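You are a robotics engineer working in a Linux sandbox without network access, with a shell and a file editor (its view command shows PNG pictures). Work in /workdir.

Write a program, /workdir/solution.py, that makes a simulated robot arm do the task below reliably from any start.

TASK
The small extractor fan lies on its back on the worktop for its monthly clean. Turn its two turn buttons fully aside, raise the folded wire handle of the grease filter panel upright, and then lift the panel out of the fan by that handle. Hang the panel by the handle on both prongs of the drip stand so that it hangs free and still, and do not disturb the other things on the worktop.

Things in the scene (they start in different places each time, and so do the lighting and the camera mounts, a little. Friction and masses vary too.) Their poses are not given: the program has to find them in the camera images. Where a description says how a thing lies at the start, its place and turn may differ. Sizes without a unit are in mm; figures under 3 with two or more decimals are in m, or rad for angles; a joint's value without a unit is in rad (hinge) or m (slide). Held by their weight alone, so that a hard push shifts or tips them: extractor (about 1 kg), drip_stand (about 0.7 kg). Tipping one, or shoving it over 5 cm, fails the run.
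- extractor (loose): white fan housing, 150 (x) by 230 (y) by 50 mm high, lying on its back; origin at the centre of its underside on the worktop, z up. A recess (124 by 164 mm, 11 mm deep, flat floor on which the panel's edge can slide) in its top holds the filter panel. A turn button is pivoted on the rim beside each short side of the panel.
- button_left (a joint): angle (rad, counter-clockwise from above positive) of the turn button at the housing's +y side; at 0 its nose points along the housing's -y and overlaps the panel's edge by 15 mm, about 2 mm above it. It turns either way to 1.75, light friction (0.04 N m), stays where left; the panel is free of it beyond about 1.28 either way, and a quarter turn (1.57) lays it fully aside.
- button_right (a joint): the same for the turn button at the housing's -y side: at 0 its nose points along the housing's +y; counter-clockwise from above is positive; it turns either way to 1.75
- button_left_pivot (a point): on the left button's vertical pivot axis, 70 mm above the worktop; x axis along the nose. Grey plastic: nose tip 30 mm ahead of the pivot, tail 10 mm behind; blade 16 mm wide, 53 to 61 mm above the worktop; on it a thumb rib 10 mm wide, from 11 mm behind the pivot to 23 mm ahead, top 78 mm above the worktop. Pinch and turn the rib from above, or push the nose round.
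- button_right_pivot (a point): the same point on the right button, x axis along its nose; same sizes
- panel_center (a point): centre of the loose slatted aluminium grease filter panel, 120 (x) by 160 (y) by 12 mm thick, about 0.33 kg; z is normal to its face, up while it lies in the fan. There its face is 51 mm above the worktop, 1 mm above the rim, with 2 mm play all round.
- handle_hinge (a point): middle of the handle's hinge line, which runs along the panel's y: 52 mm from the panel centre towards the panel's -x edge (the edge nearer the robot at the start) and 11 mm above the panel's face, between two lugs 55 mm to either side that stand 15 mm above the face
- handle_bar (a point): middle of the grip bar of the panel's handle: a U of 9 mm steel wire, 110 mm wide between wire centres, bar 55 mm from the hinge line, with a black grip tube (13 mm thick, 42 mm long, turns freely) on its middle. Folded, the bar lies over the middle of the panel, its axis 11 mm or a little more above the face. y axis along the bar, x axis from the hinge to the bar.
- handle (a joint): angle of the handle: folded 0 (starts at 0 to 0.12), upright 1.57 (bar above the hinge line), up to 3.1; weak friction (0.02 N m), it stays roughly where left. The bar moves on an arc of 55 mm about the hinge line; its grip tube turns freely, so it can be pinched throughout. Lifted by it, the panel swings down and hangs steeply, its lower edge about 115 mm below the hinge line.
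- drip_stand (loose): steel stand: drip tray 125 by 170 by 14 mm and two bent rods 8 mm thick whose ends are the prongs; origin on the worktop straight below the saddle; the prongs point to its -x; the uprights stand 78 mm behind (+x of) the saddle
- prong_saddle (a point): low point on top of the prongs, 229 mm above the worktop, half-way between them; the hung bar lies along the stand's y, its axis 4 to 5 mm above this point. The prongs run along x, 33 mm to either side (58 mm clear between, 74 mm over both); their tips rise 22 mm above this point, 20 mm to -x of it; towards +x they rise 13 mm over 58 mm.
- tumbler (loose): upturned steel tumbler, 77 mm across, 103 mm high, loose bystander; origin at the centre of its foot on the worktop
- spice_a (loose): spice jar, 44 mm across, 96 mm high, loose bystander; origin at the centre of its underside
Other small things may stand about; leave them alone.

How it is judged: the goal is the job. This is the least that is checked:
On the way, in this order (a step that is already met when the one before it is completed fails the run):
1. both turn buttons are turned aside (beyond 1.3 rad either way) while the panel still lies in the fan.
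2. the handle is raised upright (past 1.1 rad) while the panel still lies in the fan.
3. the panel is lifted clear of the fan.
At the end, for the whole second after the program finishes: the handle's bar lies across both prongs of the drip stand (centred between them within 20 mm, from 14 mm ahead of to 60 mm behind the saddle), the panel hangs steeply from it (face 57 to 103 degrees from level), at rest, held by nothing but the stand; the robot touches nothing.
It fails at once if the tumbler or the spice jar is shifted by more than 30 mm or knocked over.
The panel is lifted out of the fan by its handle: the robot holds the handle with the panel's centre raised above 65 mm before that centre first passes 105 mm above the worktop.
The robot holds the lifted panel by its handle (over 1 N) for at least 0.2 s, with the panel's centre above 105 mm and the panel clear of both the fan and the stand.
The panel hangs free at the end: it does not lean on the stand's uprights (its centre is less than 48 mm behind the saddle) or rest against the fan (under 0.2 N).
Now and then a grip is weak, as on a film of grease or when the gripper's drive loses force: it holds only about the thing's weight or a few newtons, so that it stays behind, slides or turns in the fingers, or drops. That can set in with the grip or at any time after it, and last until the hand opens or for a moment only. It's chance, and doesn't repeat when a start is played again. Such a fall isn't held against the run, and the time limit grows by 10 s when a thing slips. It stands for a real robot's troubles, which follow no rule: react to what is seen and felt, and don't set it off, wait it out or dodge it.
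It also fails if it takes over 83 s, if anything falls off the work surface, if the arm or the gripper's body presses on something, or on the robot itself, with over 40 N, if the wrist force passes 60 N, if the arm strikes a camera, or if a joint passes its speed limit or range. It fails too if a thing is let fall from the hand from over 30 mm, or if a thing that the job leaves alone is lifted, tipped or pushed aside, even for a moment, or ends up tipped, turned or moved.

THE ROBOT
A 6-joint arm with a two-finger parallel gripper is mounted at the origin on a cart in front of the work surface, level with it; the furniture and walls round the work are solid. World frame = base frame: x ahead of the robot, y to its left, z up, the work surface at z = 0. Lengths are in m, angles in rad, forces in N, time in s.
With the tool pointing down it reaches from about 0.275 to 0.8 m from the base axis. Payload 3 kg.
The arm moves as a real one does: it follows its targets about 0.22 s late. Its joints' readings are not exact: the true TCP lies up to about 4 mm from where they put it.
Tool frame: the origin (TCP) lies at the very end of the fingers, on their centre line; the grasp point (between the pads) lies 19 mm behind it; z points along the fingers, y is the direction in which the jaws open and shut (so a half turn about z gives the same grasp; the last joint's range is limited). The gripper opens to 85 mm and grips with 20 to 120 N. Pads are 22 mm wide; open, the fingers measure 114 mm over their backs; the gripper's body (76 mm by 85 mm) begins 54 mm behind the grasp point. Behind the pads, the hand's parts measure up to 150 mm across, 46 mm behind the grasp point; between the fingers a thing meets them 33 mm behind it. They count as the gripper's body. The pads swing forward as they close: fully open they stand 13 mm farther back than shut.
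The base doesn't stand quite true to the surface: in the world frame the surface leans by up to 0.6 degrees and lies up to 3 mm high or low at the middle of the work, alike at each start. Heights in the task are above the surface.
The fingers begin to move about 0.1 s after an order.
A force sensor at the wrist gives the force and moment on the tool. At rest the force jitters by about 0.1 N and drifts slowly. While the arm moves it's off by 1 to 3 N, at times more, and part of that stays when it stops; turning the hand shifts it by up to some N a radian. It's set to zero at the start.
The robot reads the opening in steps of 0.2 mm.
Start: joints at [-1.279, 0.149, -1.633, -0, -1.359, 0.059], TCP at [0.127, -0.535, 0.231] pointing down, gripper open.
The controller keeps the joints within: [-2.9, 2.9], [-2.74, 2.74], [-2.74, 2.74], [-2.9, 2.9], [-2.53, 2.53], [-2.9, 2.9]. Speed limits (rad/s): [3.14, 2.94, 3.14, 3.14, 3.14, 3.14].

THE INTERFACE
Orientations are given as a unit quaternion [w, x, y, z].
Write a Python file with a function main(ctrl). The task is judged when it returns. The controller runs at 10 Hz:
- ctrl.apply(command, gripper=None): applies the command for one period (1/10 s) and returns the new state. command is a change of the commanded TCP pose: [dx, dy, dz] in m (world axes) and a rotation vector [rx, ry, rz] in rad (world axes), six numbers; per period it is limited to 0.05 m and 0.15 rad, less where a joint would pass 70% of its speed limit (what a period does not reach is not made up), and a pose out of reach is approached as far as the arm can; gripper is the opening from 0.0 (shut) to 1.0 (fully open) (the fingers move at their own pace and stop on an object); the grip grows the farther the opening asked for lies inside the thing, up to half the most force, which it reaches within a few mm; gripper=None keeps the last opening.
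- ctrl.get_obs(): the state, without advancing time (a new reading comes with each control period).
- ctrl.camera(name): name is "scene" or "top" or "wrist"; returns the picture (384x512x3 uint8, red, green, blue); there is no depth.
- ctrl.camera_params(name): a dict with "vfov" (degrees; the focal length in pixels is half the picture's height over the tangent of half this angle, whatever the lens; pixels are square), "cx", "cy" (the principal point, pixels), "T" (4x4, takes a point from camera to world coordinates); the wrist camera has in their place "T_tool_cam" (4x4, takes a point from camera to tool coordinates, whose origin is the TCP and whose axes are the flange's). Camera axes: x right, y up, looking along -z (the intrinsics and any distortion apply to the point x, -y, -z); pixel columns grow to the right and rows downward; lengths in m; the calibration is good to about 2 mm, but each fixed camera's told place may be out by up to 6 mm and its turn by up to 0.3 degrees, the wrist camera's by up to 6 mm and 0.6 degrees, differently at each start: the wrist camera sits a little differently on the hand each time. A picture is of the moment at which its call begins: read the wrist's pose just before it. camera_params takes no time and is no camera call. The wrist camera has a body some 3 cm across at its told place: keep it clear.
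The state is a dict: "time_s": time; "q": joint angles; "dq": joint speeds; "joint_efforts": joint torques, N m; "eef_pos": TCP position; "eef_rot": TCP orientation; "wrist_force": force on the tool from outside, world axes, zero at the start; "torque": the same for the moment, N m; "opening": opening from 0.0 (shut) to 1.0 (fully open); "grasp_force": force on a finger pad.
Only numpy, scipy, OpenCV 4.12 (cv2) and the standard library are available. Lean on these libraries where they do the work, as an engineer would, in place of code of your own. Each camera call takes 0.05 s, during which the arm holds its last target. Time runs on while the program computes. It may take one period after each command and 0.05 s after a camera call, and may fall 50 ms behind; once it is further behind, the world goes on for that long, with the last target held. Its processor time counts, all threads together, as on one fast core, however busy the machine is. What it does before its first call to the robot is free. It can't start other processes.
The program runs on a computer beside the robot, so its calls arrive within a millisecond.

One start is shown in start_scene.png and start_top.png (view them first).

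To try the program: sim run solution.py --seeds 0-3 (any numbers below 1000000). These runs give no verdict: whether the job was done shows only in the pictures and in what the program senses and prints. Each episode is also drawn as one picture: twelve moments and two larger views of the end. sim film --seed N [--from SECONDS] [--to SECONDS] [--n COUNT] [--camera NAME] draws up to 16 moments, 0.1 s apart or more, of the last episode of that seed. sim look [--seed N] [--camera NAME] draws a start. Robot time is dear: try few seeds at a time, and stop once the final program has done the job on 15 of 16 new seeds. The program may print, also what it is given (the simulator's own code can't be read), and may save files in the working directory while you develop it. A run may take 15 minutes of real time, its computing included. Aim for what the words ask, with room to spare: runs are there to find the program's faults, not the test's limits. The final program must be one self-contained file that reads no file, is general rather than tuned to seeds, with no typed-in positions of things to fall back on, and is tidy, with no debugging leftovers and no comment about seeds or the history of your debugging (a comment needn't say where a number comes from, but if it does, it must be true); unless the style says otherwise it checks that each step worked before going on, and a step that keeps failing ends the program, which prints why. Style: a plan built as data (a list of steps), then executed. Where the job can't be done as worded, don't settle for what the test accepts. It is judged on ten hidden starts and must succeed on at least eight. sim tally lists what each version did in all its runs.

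```bash
cd /workdir; ls -la; sim --help; sim run --help; sim film --help; sim look --help; nproc; python3 -V
```

View /workdir/start_scene.png

View /workdir/start_top.png

```text
total 516
drwxr-xr-x  3 agent agent   4096 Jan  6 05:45 .
drwxr-xr-x 23 root  root    4096 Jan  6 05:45 ..
drwxr-xr-x  2 agent agent   4096 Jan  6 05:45 pics
-rw-r--r--  1 agent agent 252988 Jan  1  1970 start_scene.png
-rw-r--r--  1 agent agent 259908 Jan  1  1970 start_top.png
usage: sim [-h] {run,look,film,tally} ...

positional arguments:
  {run,look,film,tally}

options:
  -h, --help            show this help message and exit
usage: sim run [-h] [--seeds SEEDS] [--film] program

positional arguments:
  program

options:
  -h, --help     show this help message and exit
  --seeds SEEDS
  --film
usage: sim film [-h] [--seed SEED] [--from START] [--to STOP] [--n N]
                [--camera CAMERA]

options:
  -h, --help       show this help message and exit
  --seed SEED
  --from START
  --to STOP
  --n N
  --camera CAMERA
usage: sim look [-h] [--seed SEED] [--camera CAMERA]

options:
  -h, --help       show this help message and exit
  --seed SEED
  --camera CAMERA
4
Python 3.13.15
```

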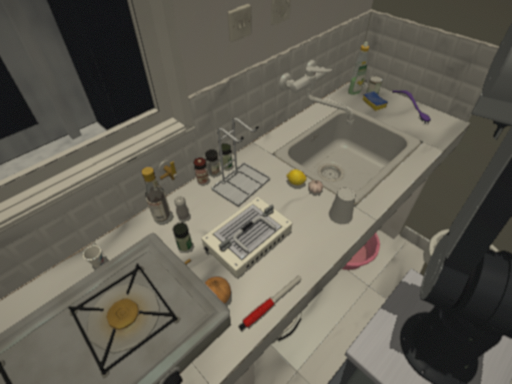

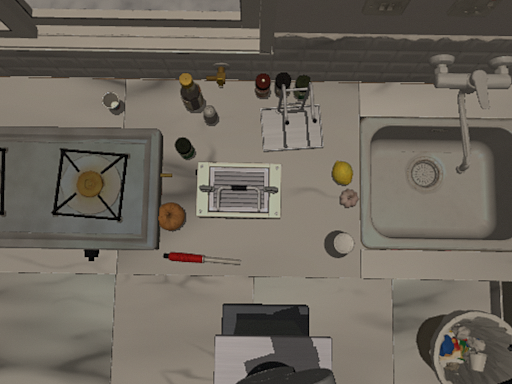

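```bash
cd /workdir; ls -la . pics; sim tally; for s in 1 2 3; do sim look --seed $s --camera top; done; sim look --seed 1 --camera wrist; sim look --seed 1; python3 -c "import numpy,scipy,cv2;print(numpy.__version__,scipy.__version__,cv2.__version__)"; pip list 2>/dev/null
```

```text
.:
total 516
drwxr-xr-x  3 agent agent   4096 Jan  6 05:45 .
drwxr-xr-x 23 root  root    4096 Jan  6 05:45 ..
drwxr-xr-x  2 agent agent   4096 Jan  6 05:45 pics
-rw-r--r--  1 agent agent 252988 Jan  1  1970 start_scene.png
-rw-r--r--  1 agent agent 259908 Jan  1  1970 start_top.png

pics:
total 8
drwxr-xr-x 2 agent agent 4096 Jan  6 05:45 .
drwxr-xr-x 3 agent agent 4096 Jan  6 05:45 ..
no runs yet
picture: /workdir/pics/look_1.png
picture: /workdir/pics/look_2.png
picture: /workdir/pics/look_3.png
picture: /workdir/pics/look_4.png
picture: /workdir/pics/look_5.png
2.3.5 1.16.1 4.12.0
```

```bash
cd /workdir; python3 -c "
import cv2,numpy as np
I=[cv2.imread(f'pics/look_{i}.png') for i in range(1,6)]
print([i.shape for i in I])
I=[cv2.resize(i,(768,576)) for i in I]
I.append(I[0]*0)
cv2.imwrite('m.png',np.vstack([np.hstack(I[:2]),np.hstack(I[2:4]),np.hstack(I[4:])]))"
```

View /workdir/m.png

```text
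[(384, 512, 3), (384, 512, 3), (384, 512, 3), (384, 512, 3), (384, 512, 3)]
```

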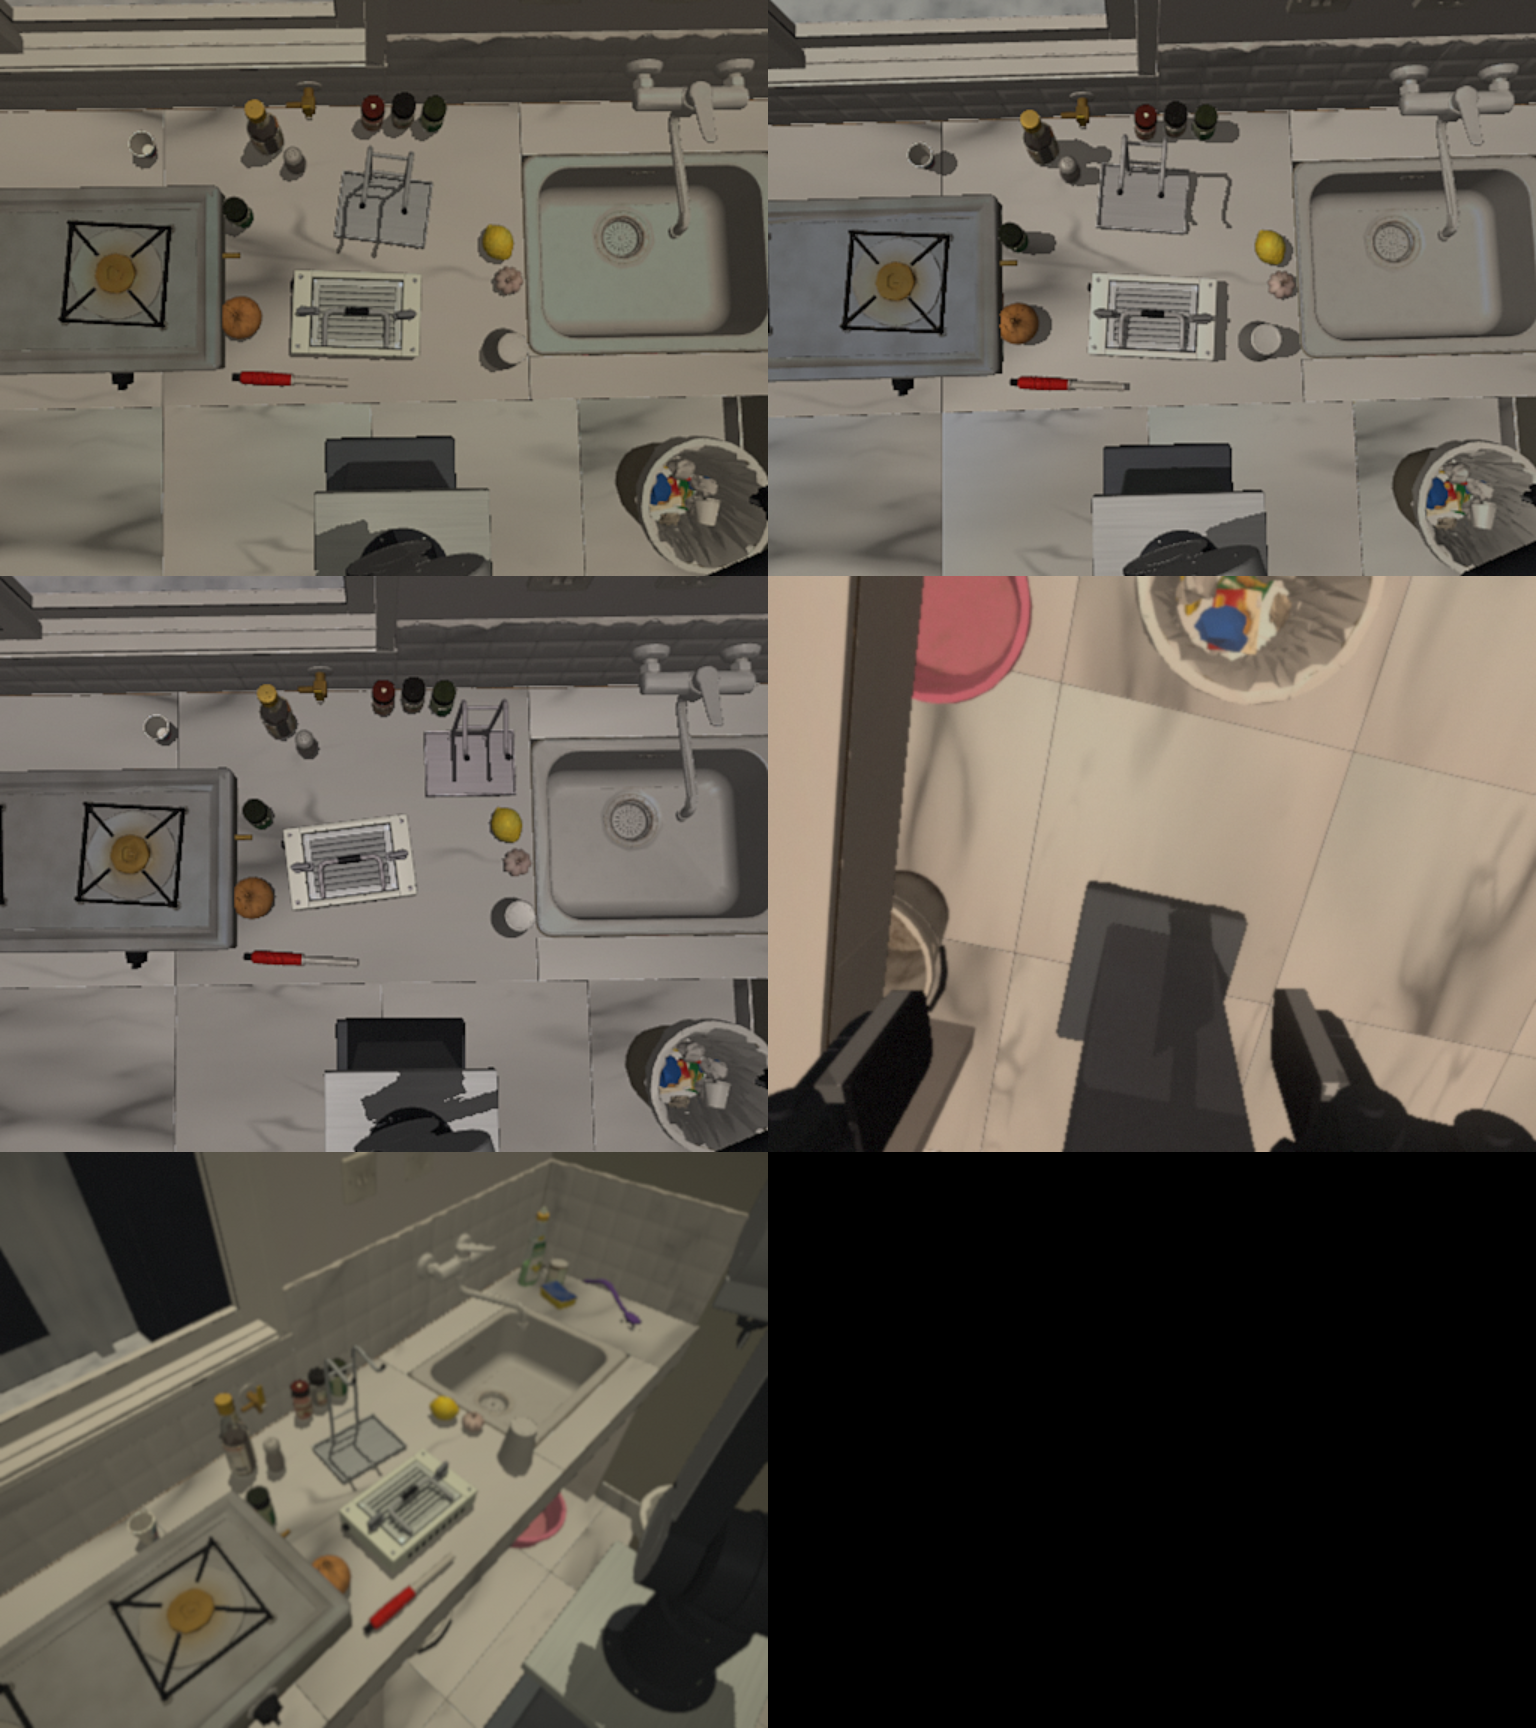

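```bash
cd /workdir; mkdir -p data; cat > probe0.py <<'E'
import numpy as np, pickle
np.set_printoptions(precision=4,suppress=True)
def main(ctrl):
    print(ctrl.get_obs())
    d={}
    for n in ("scene","top","wrist"):
        print(n,ctrl.camera_params(n)); d[n]=(ctrl.camera_params(n),ctrl.camera(n))
    pickle.dump(d,open('data/p0.pkl','wb'))
E
sim run probe0.py --seeds 0; ls data pics
```

```text
seed 0: ran (1.45 s)
  peaks (forces smoothed over 0.04 s; joint_speed as a share of its limit): {'wrist_N': 0.04, 'joint_speed': 0.0}
  printed:
    {'time_s': 0.0, 'q': array([-1.2791,  0.1496, -1.6335,  0.0001, -1.3595,  0.0589]), 'dq': array([ 0.0007, -0.0006, -0.002 , -0.0004, -0.002 , -0.0006]), 'joint_efforts': array([ -0.0285, -25.2097,  20.1935,  -0.72  ,   0.002 ,   0.0119]), 'eef_pos': array([ 0.1269, -0.5349,  0.2308]), 'eef_rot': array([-0.0003,  0.7844, -0.6202, -0.0004]), 'wrist_force': array([0., 0., 0.]), 'torque': array([-0.0001, -0.0009,  0.0005]), 'grasp_force': 0.0, 'opening': 0.9997189695550351}
    scene {'vfov': 59.28096929761458, 'cx': 254.532116918481, 'cy': 192.71813086505907, 'T': array([[-0.7571,  0.4713, -0.4525,  0.0926],
           [-0.653 , -0.5682,  0.5007,  0.5021],
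           [-0.0212,  0.6746,  0.7379,  0.8354],
           [ 0.    ,  0.    ,  0.    ,  1.    ]])}
    top {'vfov': 40.289239001564965, 'cx': 248.90075793104478, 'cy': 188.86914910965038, 'T': array([[ 0.0027,  0.9932, -0.1162,  0.392 ],
           [-1.    ,  0.0024, -0.0026,  0.0653],
           [-0.0023,  0.1162,  0.9932,  1.4599],
           [ 0.    ,  0.    ,  0.    ,  1.    ]])}
    wrist {'vfov': 51.666948794133184, 'cx': 257.50646867695946, 'cy': 190.49423891760156, 'T_tool_cam': array([[-0.0004,  0.9477,  0.3192,  0.083 ],
           [ 1.    ,  0.0005, -0.0004,  0.0105],
           [-0.0006,  0.3192, -0.9477, -0.142 ],
           [ 0.    ,  0.    ,  0.    ,  1.    ]])}
1 run
data:
p0.pkl

pics:
look_1.png
look_2.png
look_3.png
look_4.png
look_5.png
```

```bash
cd /workdir; for s in 4 5 6 7 8 9 10 11; do sim look --seed $s --camera top; done; python3 -c "
import cv2,numpy as np,pickle
d=pickle.load(open('data/p0.pkl','rb'))
I=[d['top'][1][...,::-1]]+[cv2.imread(f'pics/look_{i}.png') for i in range(6,14)]
I=[cv2.resize(i[55:275,130:390],None,fx=2.4,fy=2.4,interpolation=cv2.INTER_CUBIC) for i in I]
cv2.imwrite('m.png',np.vstack([np.hstack(I[:3]),np.hstack(I[3:6]),np.hstack(I[6:])]))"
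```

View /workdir/m.png

```text
picture: /workdir/pics/look_6.png
picture: /workdir/pics/look_7.png
picture: /workdir/pics/look_8.png
picture: /workdir/pics/look_9.png
picture: /workdir/pics/look_10.png
picture: /workdir/pics/look_11.png
picture: /workdir/pics/look_12.png
picture: /workdir/pics/look_13.png
```

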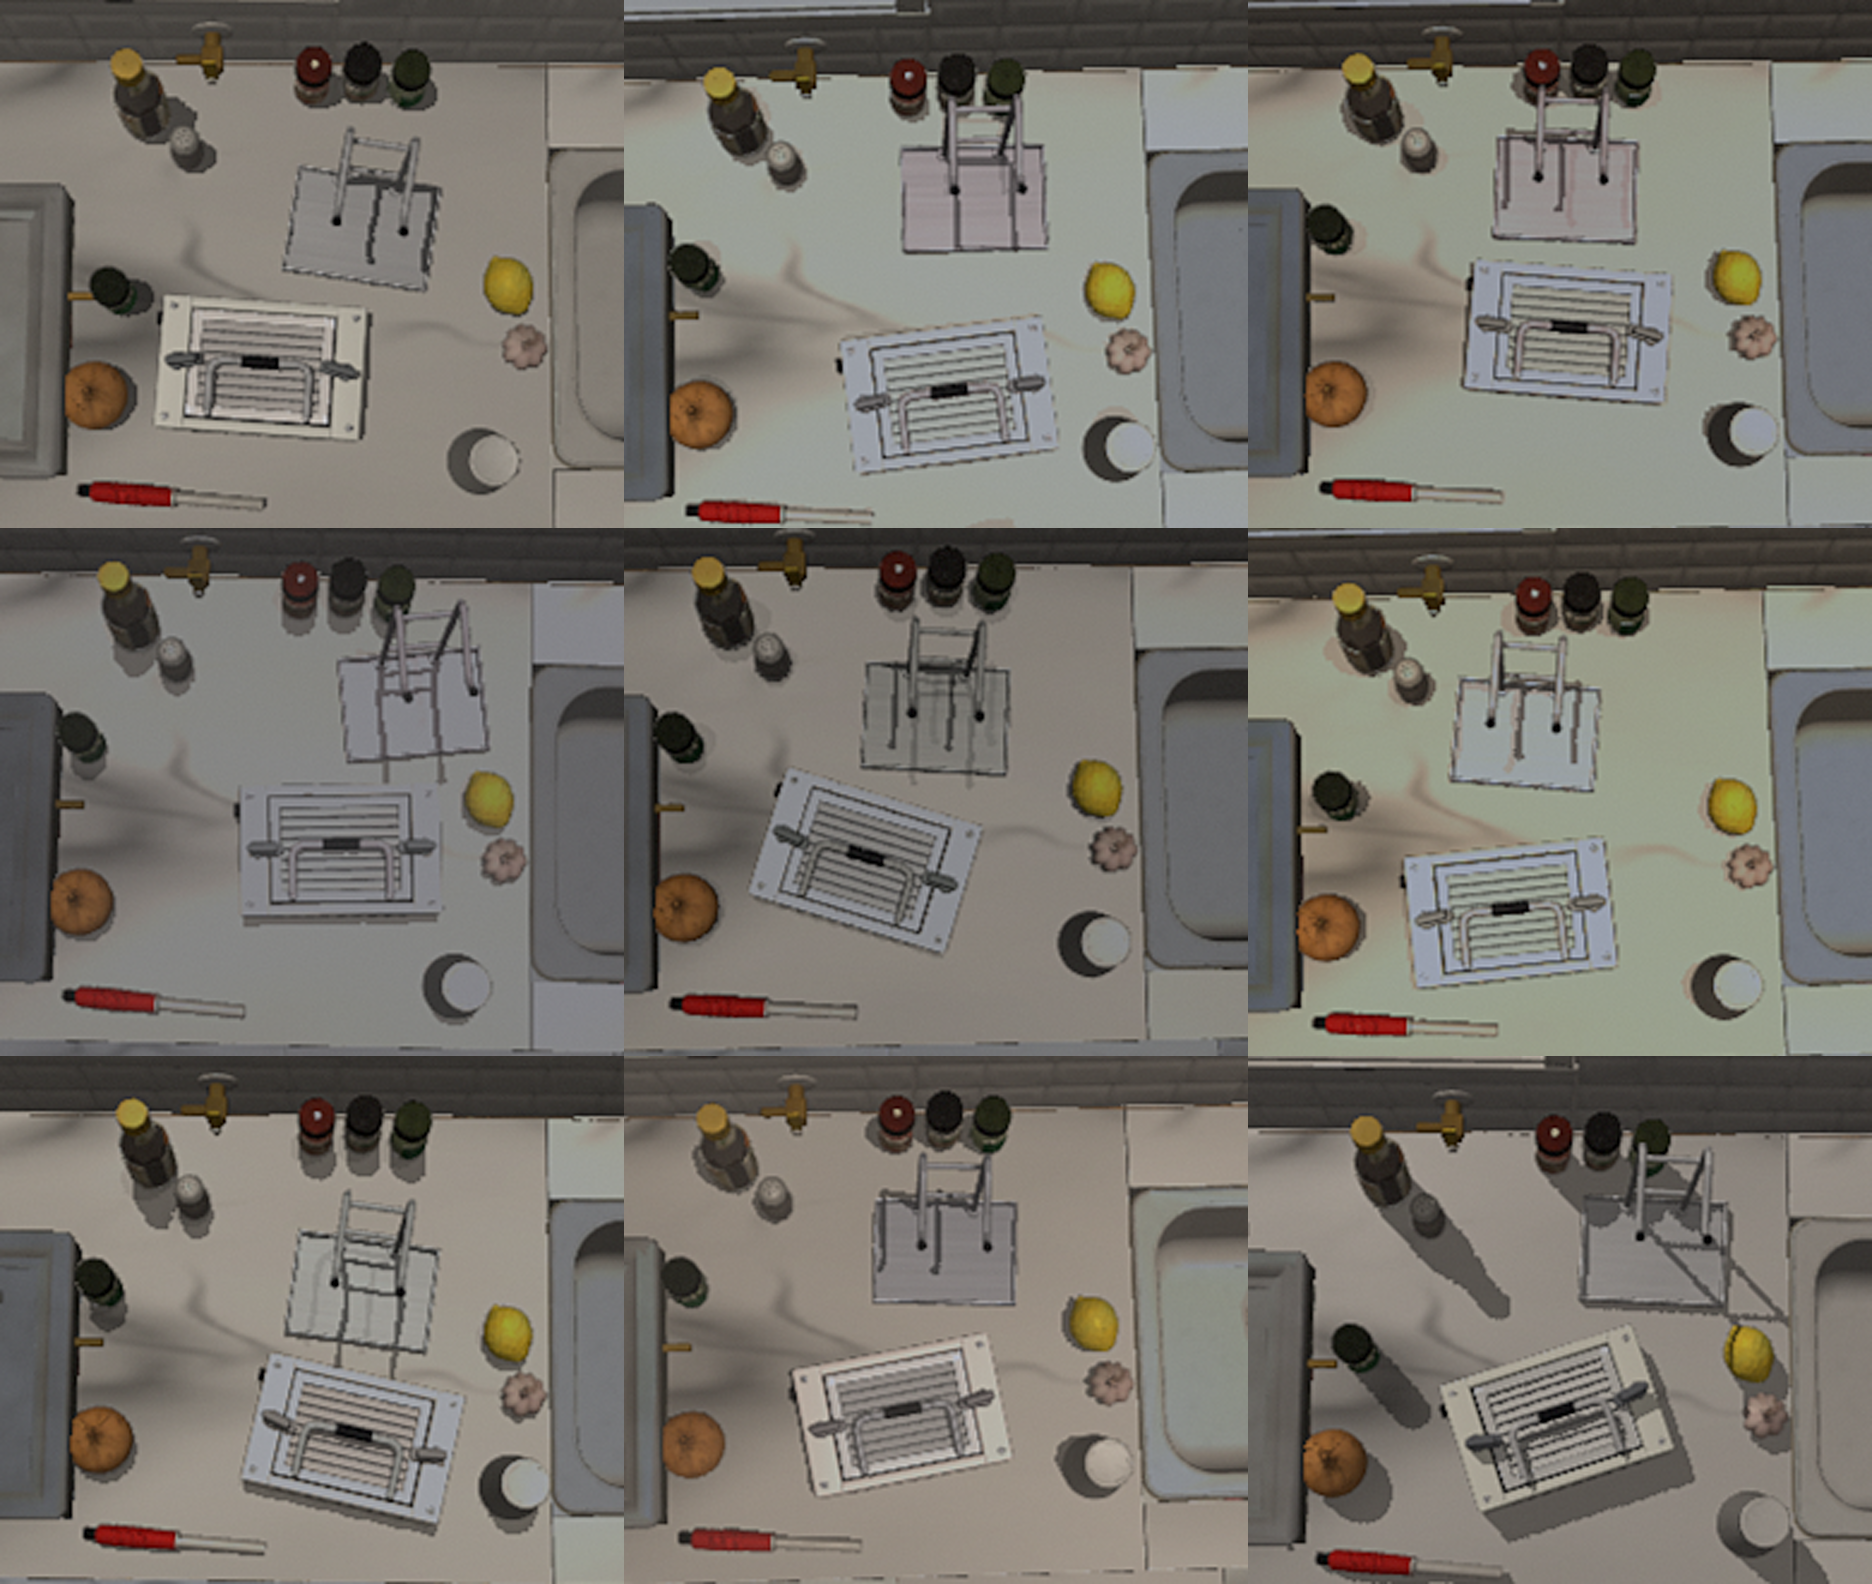

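```bash
cd /workdir; cat > base.py <<'E'
import numpy as np, cv2, pickle
from scipy.spatial.transform import Rotation as Rot
np.set_printoptions(precision=4,suppress=True,linewidth=160)
def rz(a): return Rot.from_euler('z',a).as_matrix()
def down(yaw): return rz(yaw)@np.diag([1.,-1,-1])
class View:
    def __init__(s,img,p,T):
        s.img=img; s.T=T; s.f=img.shape[0]/2/np.tan(np.radians(p['vfov'])/2); s.c=np.array([p['cx'],p['cy']])
        s.grey=cv2.cvtColor(img,cv2.COLOR_RGB2GRAY).astype(np.float32)
    def project(s,P):
        q=(np.asarray(P)-s.T[:3,3])@s.T[:3,:3]
        return s.c+s.f*np.stack([q[...,0],-q[...,1]],-1)/-q[...,2:]
    def onplane(s,uv,z):
        d=(np.asarray(uv)-s.c)/s.f
        r=s.T[:3,:3]@np.array([d[0],-d[1],-1]); return s.T[:3,3]+r*(z-s.T[2,3])/r[2]
    def sample(s,P):
        uv=s.project(P).astype(np.float32); return cv2.remap(s.grey,uv[...,0],uv[...,1],cv2.INTER_LINEAR,borderMode=cv2.BORDER_REPLICATE)
def grid(z,st=.002):
    X,Y=np.meshgrid(np.arange(.3,.86,st),np.arange(-.4,.4,st),indexing='ij'); return np.stack([X,Y,X*0+z],-1)
def dark(g,k):
    c=cv2.morphologyEx(g,cv2.MORPH_CLOSE,cv2.getStructuringElement(cv2.MORPH_ELLIPSE,(k,k))); return 1-g/np.maximum(c,1)
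def coarse_fan(v):
    G=grid(.053); D=dark(v.sample(G),11); best=(-1,)
    u=np.arange(-60,61)*.002; X,Y=np.meshgrid(u,u,indexing='ij')
    for a in np.radians(np.arange(-45,46,2)):
        x=abs(X*np.cos(a)+Y*np.sin(a)); y=abs(-X*np.sin(a)+Y*np.cos(a))
        t=.5*np.exp(-(np.maximum(x-.061,y-.081)/.003)**2)+((x<.007)&(y<.021))
        r=cv2.matchTemplate(D,t.astype(np.float32),cv2.TM_CCOEFF_NORMED); _,m,_,l=cv2.minMaxLoc(r)
        if m>best[0]: best=(m,G[l[1]+60,l[0]+60],a)
    return best
def coarse_stand(v):
    G=grid(.247); g=v.sample(G); D=dark(g,9)
    n,l,st,c=cv2.connectedComponentsWithStats((D>.6).astype(np.uint8))
    P=[(G[0,0]+[c[i][1]*.002,c[i][0]*.002,0],D[l==i].max()) for i in range(1,n) if 4<=st[i,4]<=40 and max(st[i,2:4])<9]
    o=[]
    for a,sa in P:
        for b,sb in P:
            d=a-b
            if d[1]>.05 and abs(np.linalg.norm(d)-.066)<.004:o.append((sa+sb,(a+b)/2,np.arctan2(-d[0],d[1])))
    return sorted(o,key=lambda t:-t[0])
class Arm:
    def __init__(s,c):
        s.c=c; s.o=c.get_obs(); s.p,s.R=s.pose(); s.log=[]
    def pose(s): return np.array(s.o['eef_pos']),Rot.from_quat(s.o['eef_rot'],scalar_first=True).as_matrix()
    def step(s,p,R,g=None):
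        s.o=s.c.apply(np.r_[p-s.p,Rot.from_matrix(R@s.R.T).as_rotvec()],g); s.p,s.R=p,R; s.log.append((s.o,p,R))
    def wait(s,n,g=None):
        for _ in range(n): s.step(s.p,s.R,g)
    def move(s,p,R,v=.3,w=1.1):
        p0,R0=s.p,s.R; p=np.array(p); r=Rot.from_matrix(R@R0.T).as_rotvec()
        n=int(max(2,np.ceil(15*max(np.linalg.norm(p-p0)/v,np.linalg.norm(r)/w))))
        for i in range(1,n+1):
            t=i/n;t=t*t*(3-2*t); s.step(p0+(p-p0)*t,Rot.from_rotvec(r*t).as_matrix()@R0)
E
cat > t0.py <<'E'
from base import *
d=pickle.load(open('data/p0.pkl','rb')); p=d['top'][0]
for im in [d['top'][1]]+[cv2.imread(f'pics/look_{i}.png')[...,::-1].copy() for i in [1,2,3,*range(6,14)]]:
    v=View(im,p,p['T']); print(coarse_fan(v),coarse_stand(v))
E
python3 t0.py
```

```text
(0.5157946348190308, array([0.508, 0.098, 0.053]), np.float64(-0.05235987755982989)) [(np.float32(1.9714593), array([ 0.6292, -0.0136,  0.247 ]), np.float64(-0.14645344226324966)), (np.float32(1.2866011), array([ 0.6076, -0.0409,  0.247 ]), np.float64(-0.5994213568246647)), (np.float32(1.2626696), array([ 0.614, -0.042,  0.247]), np.float64(0.32175055439664246)), (np.float32(1.2391367), array([ 0.6406, -0.0457,  0.247 ]), np.float64(0.45621280175560724))]
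(0.5286881923675537, array([0.504, 0.1  , 0.053]), np.float64(-0.017453292519943295)) [(np.float32(1.976505), array([0.6538, 0.054 , 0.247 ]), np.float64(-0.11998821007635517))]
(0.47799763083457947, array([0.5  , 0.05 , 0.053]), np.float64(-0.05235987755982989)) [(np.float32(1.9638547), array([0.6777, 0.0709, 0.247 ]), np.float64(-0.07409093254550794))]
(0.5627038478851318, array([0.554, 0.112, 0.053]), np.float64(0.12217304763960307)) [(np.float32(1.9213014), array([ 0.6977, -0.1104,  0.247 ]), np.float64(0.020194417139693978)), (np.float32(1.446888), array([0.5679, 0.1781, 0.247 ]), np.float64(0.29758804676143824))]
(0.5928976535797119, array([0.476, 0.026, 0.053]), np.float64(0.12217304763960307)) [(np.float32(1.9531361), array([ 0.6658, -0.0081,  0.247 ]), np.float64(0.029343111283932764))]
(0.4435249865055084, array([0.55 , 0.03 , 0.053]), np.float64(-0.08726646259971647)) [(np.float32(1.9509997), array([0.6774, 0.0329, 0.247 ]), np.float64(-0.030319573127019463)), (np.float32(1.4891853), array([0.7354, 0.0462, 0.247 ]), np.float64(-0.7133338238092465))]
(0.4101535379886627, array([0.56 , 0.008, 0.053]), np.float64(0.017453292519943295)) [(np.float32(1.6711419), array([ 0.6896, -0.0834,  0.247 ]), np.float64(0.09768945404769425)), (np.float32(1.5393764), array([ 0.7047, -0.1474,  0.247 ]), np.float64(0.36276630285710326))]
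(0.5263229608535767, array([0.548, 0.12 , 0.053]), np.float64(-0.29670597283903605)) [(np.float32(1.9224772), array([0.6687, 0.0339, 0.247 ]), np.float64(-0.04508644702336367)), (np.float32(1.3867742), array([ 0.8105, -0.3671,  0.247 ]), np.float64(-0.23754428105227782))]
(0.5881105661392212, array([0.488, 0.096, 0.053]), np.float64(0.12217304763960307)) [(np.float32(1.9740127), array([0.6581, 0.0796, 0.247 ]), np.float64(-0.073430950649415)), (np.float32(1.6601896), array([0.6777, 0.0836, 0.247 ]), np.float64(0.5431247221402633)), (np.float32(1.3723022), array([ 0.7917, -0.3686,  0.247 ]), np.float64(-0.17150115945986327))]
(0.4096114933490753, array([ 0.492, -0.006,  0.053]), np.float64(-0.22689280275926285)) [(np.float32(1.9630815), array([ 0.624 , -0.0105,  0.247 ]), np.float64(-0.14486564126956142)), (np.float32(1.6244276), array([0.5553, 0.0668, 0.247 ]), np.float64(0.6283766913493208))]
(0.5308693647384644, array([0.518, 0.078, 0.053]), np.float64(0.19198621771937624)) [(np.float32(1.7211049), array([0.6653, 0.0253, 0.247 ]), np.float64(-0.016297693981445545))]
(0.4565613865852356, array([0.514, 0.044, 0.053]), np.float64(0.33161255787892263)) [(np.float32(1.9727726), array([ 0.6732, -0.0685,  0.247 ]), np.float64(-0.046683229502244974)), (np.float32(1.6431506), array([0.7706, 0.003 , 0.247 ]), np.float64(-0.19769380022278457))]
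```

```bash
cd /workdir; (cat base.py; cat <<'E'
def main(ctrl):
    A=Arm(ctrl); d={'views':[]}
    for n in ("scene","top"): d[n]=(ctrl.camera_params(n),ctrl.camera(n))
    p=d['top'][0]; v=View(d['top'][1],p,p['T']); _,F,fa=coarse_fan(v); _,S,sa=coarse_stand(v)[0]
    print(F,fa,S,sa)
    wp=d['wp']=ctrl.camera_params('wrist'); Tc=wp['T_tool_cam']
    def snap():
        A.wait(6); o=ctrl.get_obs(); d['views'].append((o,ctrl.camera('wrist'))); print(round(o['time_s'],1),o['q'],o['eef_pos'],(o['eef_pos']-A.p)*1e3,o['wrist_force'])
    def look(P,R,dist):
        c=P+R@Tc[:3,2]*dist; A.move(c-R@Tc[:3,3],R); snap()
    A.move([.38,-.3,.33],down(-1.4))
    look(S,down(sa-np.pi/2),.24)
    look(S,down(sa),.24)
    look(F,down(fa),.42)
    look(F,down(fa+np.pi/2),.31)
    A.move([F[0]-.04,F[1],.2],down(fa)); snap()
    look(F,down(fa-np.pi/2),.31)
    A.wait(1,.4)
    A.move([F[0],F[1],.10],down(fa-np.pi/2)); snap()
    A.wait(5,0.); snap()
    d['log']=A.log
    pickle.dump(d,open('data/p1_%d_%d.pkl'%(F[0]*1000,F[1]*1000),'wb'))
E
) > probe1.py; sim run probe1.py --seeds 5-6; ls data
```

```text
seed 5: ran (21.12 s, 0.12 s of it while the program computed)
  peaks (forces smoothed over 0.04 s; joint_speed as a share of its limit): {'wrist_N': 1.26, 'joint_speed': 0.33}
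  printed:
    [0.538 0.014 0.053] -0.08726646259971647 [0.6683 0.0134 0.247 ] -0.05807167803482912
    4.8 [ 0.0757  0.4845 -1.0165  0.0001 -1.6407  1.7048] [0.6791 0.0191 0.3331] [-0.157  -0.129   0.6459] [ 0.2258 -0.1404 -0.1509]
    7.7 [ 0.0853  0.434  -1.0838 -0.0015 -1.6232  0.1437] [0.6626 0.0237 0.3331] [ 0.0732 -0.6783  0.627 ] [-0.1411 -0.2427 -0.181 ]
    8.7 [ 0.0886  0.2297 -1.3847 -0.0015 -1.5266  0.1752] [0.5904 0.0195 0.3094] [ 0.592  -0.6502  0.4167] [ 0.3857 -0.4712  0.1771]
    11.6 [ 0.1183  0.1129 -1.7257  0.0016 -1.3028 -1.3651] [0.5289 0.0308 0.2053] [ 0.0549 -0.0633  0.5536] [ 0.4409 -0.6034 -0.0458]
    14.4 [ 0.0929  0.0333 -1.8199  0.0017 -1.2874  0.1797] [0.498  0.0144 0.2005] [-0.0248  0.407   0.4575] [ 0.1394 -0.3559 -0.0458]
    17.3 [ 0.0542  0.1578 -1.6765 -0.0017 -1.3069  1.7123] [ 0.5472 -0.0033  0.2053] [ 0.0375 -0.429   0.5132] [0.2096 0.0401 0.0942]
    18.6 [ 0.0859  0.2366 -1.8067 -0.0017 -1.0977  1.7449] [0.5385 0.0134 0.1013] [ 0.4514 -0.596   1.3104] [ 0.174  -0.019   0.3735]
    19.8 [ 0.0863  0.2372 -1.8076 -0.0016 -1.0969  1.7449] [0.5381 0.0136 0.1006] [ 0.0846 -0.3834  0.58  ] [ 0.1621 -0.1689  0.1383]
seed 6: ran (21.0 s)
  peaks (forces smoothed over 0.04 s; joint_speed as a share of its limit): {'wrist_N': 1.27, 'joint_speed': 0.33}
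  printed:
    [ 0.538 -0.014  0.053] 0.05235987755982989 [ 0.6736 -0.1057  0.247 ] 0.09737030756725512
    4.4 [-0.0962  0.5191 -0.9693  0.0001 -1.6528  1.3773] [ 0.6834 -0.0985  0.3331] [-0.1235 -0.1067  0.6456] [-0.0131  0.3216 -0.0244]
    7.2 [-0.0952  0.4647 -1.0431 -0.0015 -1.6331 -0.1922] [ 0.6662 -0.0966  0.3331] [-0.0025 -0.8061  0.644 ] [-0.7281 -0.1863  0.0098]
    8.6 [ 0.0528  0.2244 -1.3908  0.0002 -1.5256  0.0004] [ 0.5888 -0.0012  0.3094] [ 0.3552 -0.5642  0.3965] [-0.741  -0.0029  0.2119]
    11.4 [ 0.063   0.1049 -1.7344  0.0017 -1.3023 -1.5601] [0.5266 0.0013 0.2053] [ 0.082  -0.0754  0.5665] [-0.4091 -0.9146  0.2125]
    14.3 [ 0.0365  0.0333 -1.8198  0.0017 -1.2874 -0.0164] [ 0.498  -0.0136  0.2005] [0.0389 0.3521 0.468 ] [-0.6603 -0.0098  0.084 ]
    17.1 [ 0.0056  0.1655 -1.6678 -0.0014 -1.3077  1.524 ] [ 0.5495 -0.0297  0.2053] [ 0.0614 -0.3206  0.5214] [-0.0994  0.0745 -0.0182]
    18.5 [ 0.0339  0.2366 -1.8067 -0.0014 -1.0975  1.5532] [ 0.5384 -0.0145  0.1013] [ 0.4327 -0.5334  1.2738] [-0.148  -0.0833  0.4814]
    19.6 [ 0.0343  0.2372 -1.8077 -0.0014 -1.0967  1.5532] [ 0.5381 -0.0143  0.1006] [ 0.0738 -0.2872  0.5515] [-0.1004 -0.0647  0.2694]
seed 5 drawn, picture: /workdir/pics/film_3_5.png
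seed 6 drawn, picture: /workdir/pics/film_3_6.png
2 run
p0.pkl
p1_538_-13.pkl
p1_538_14.pkl
```

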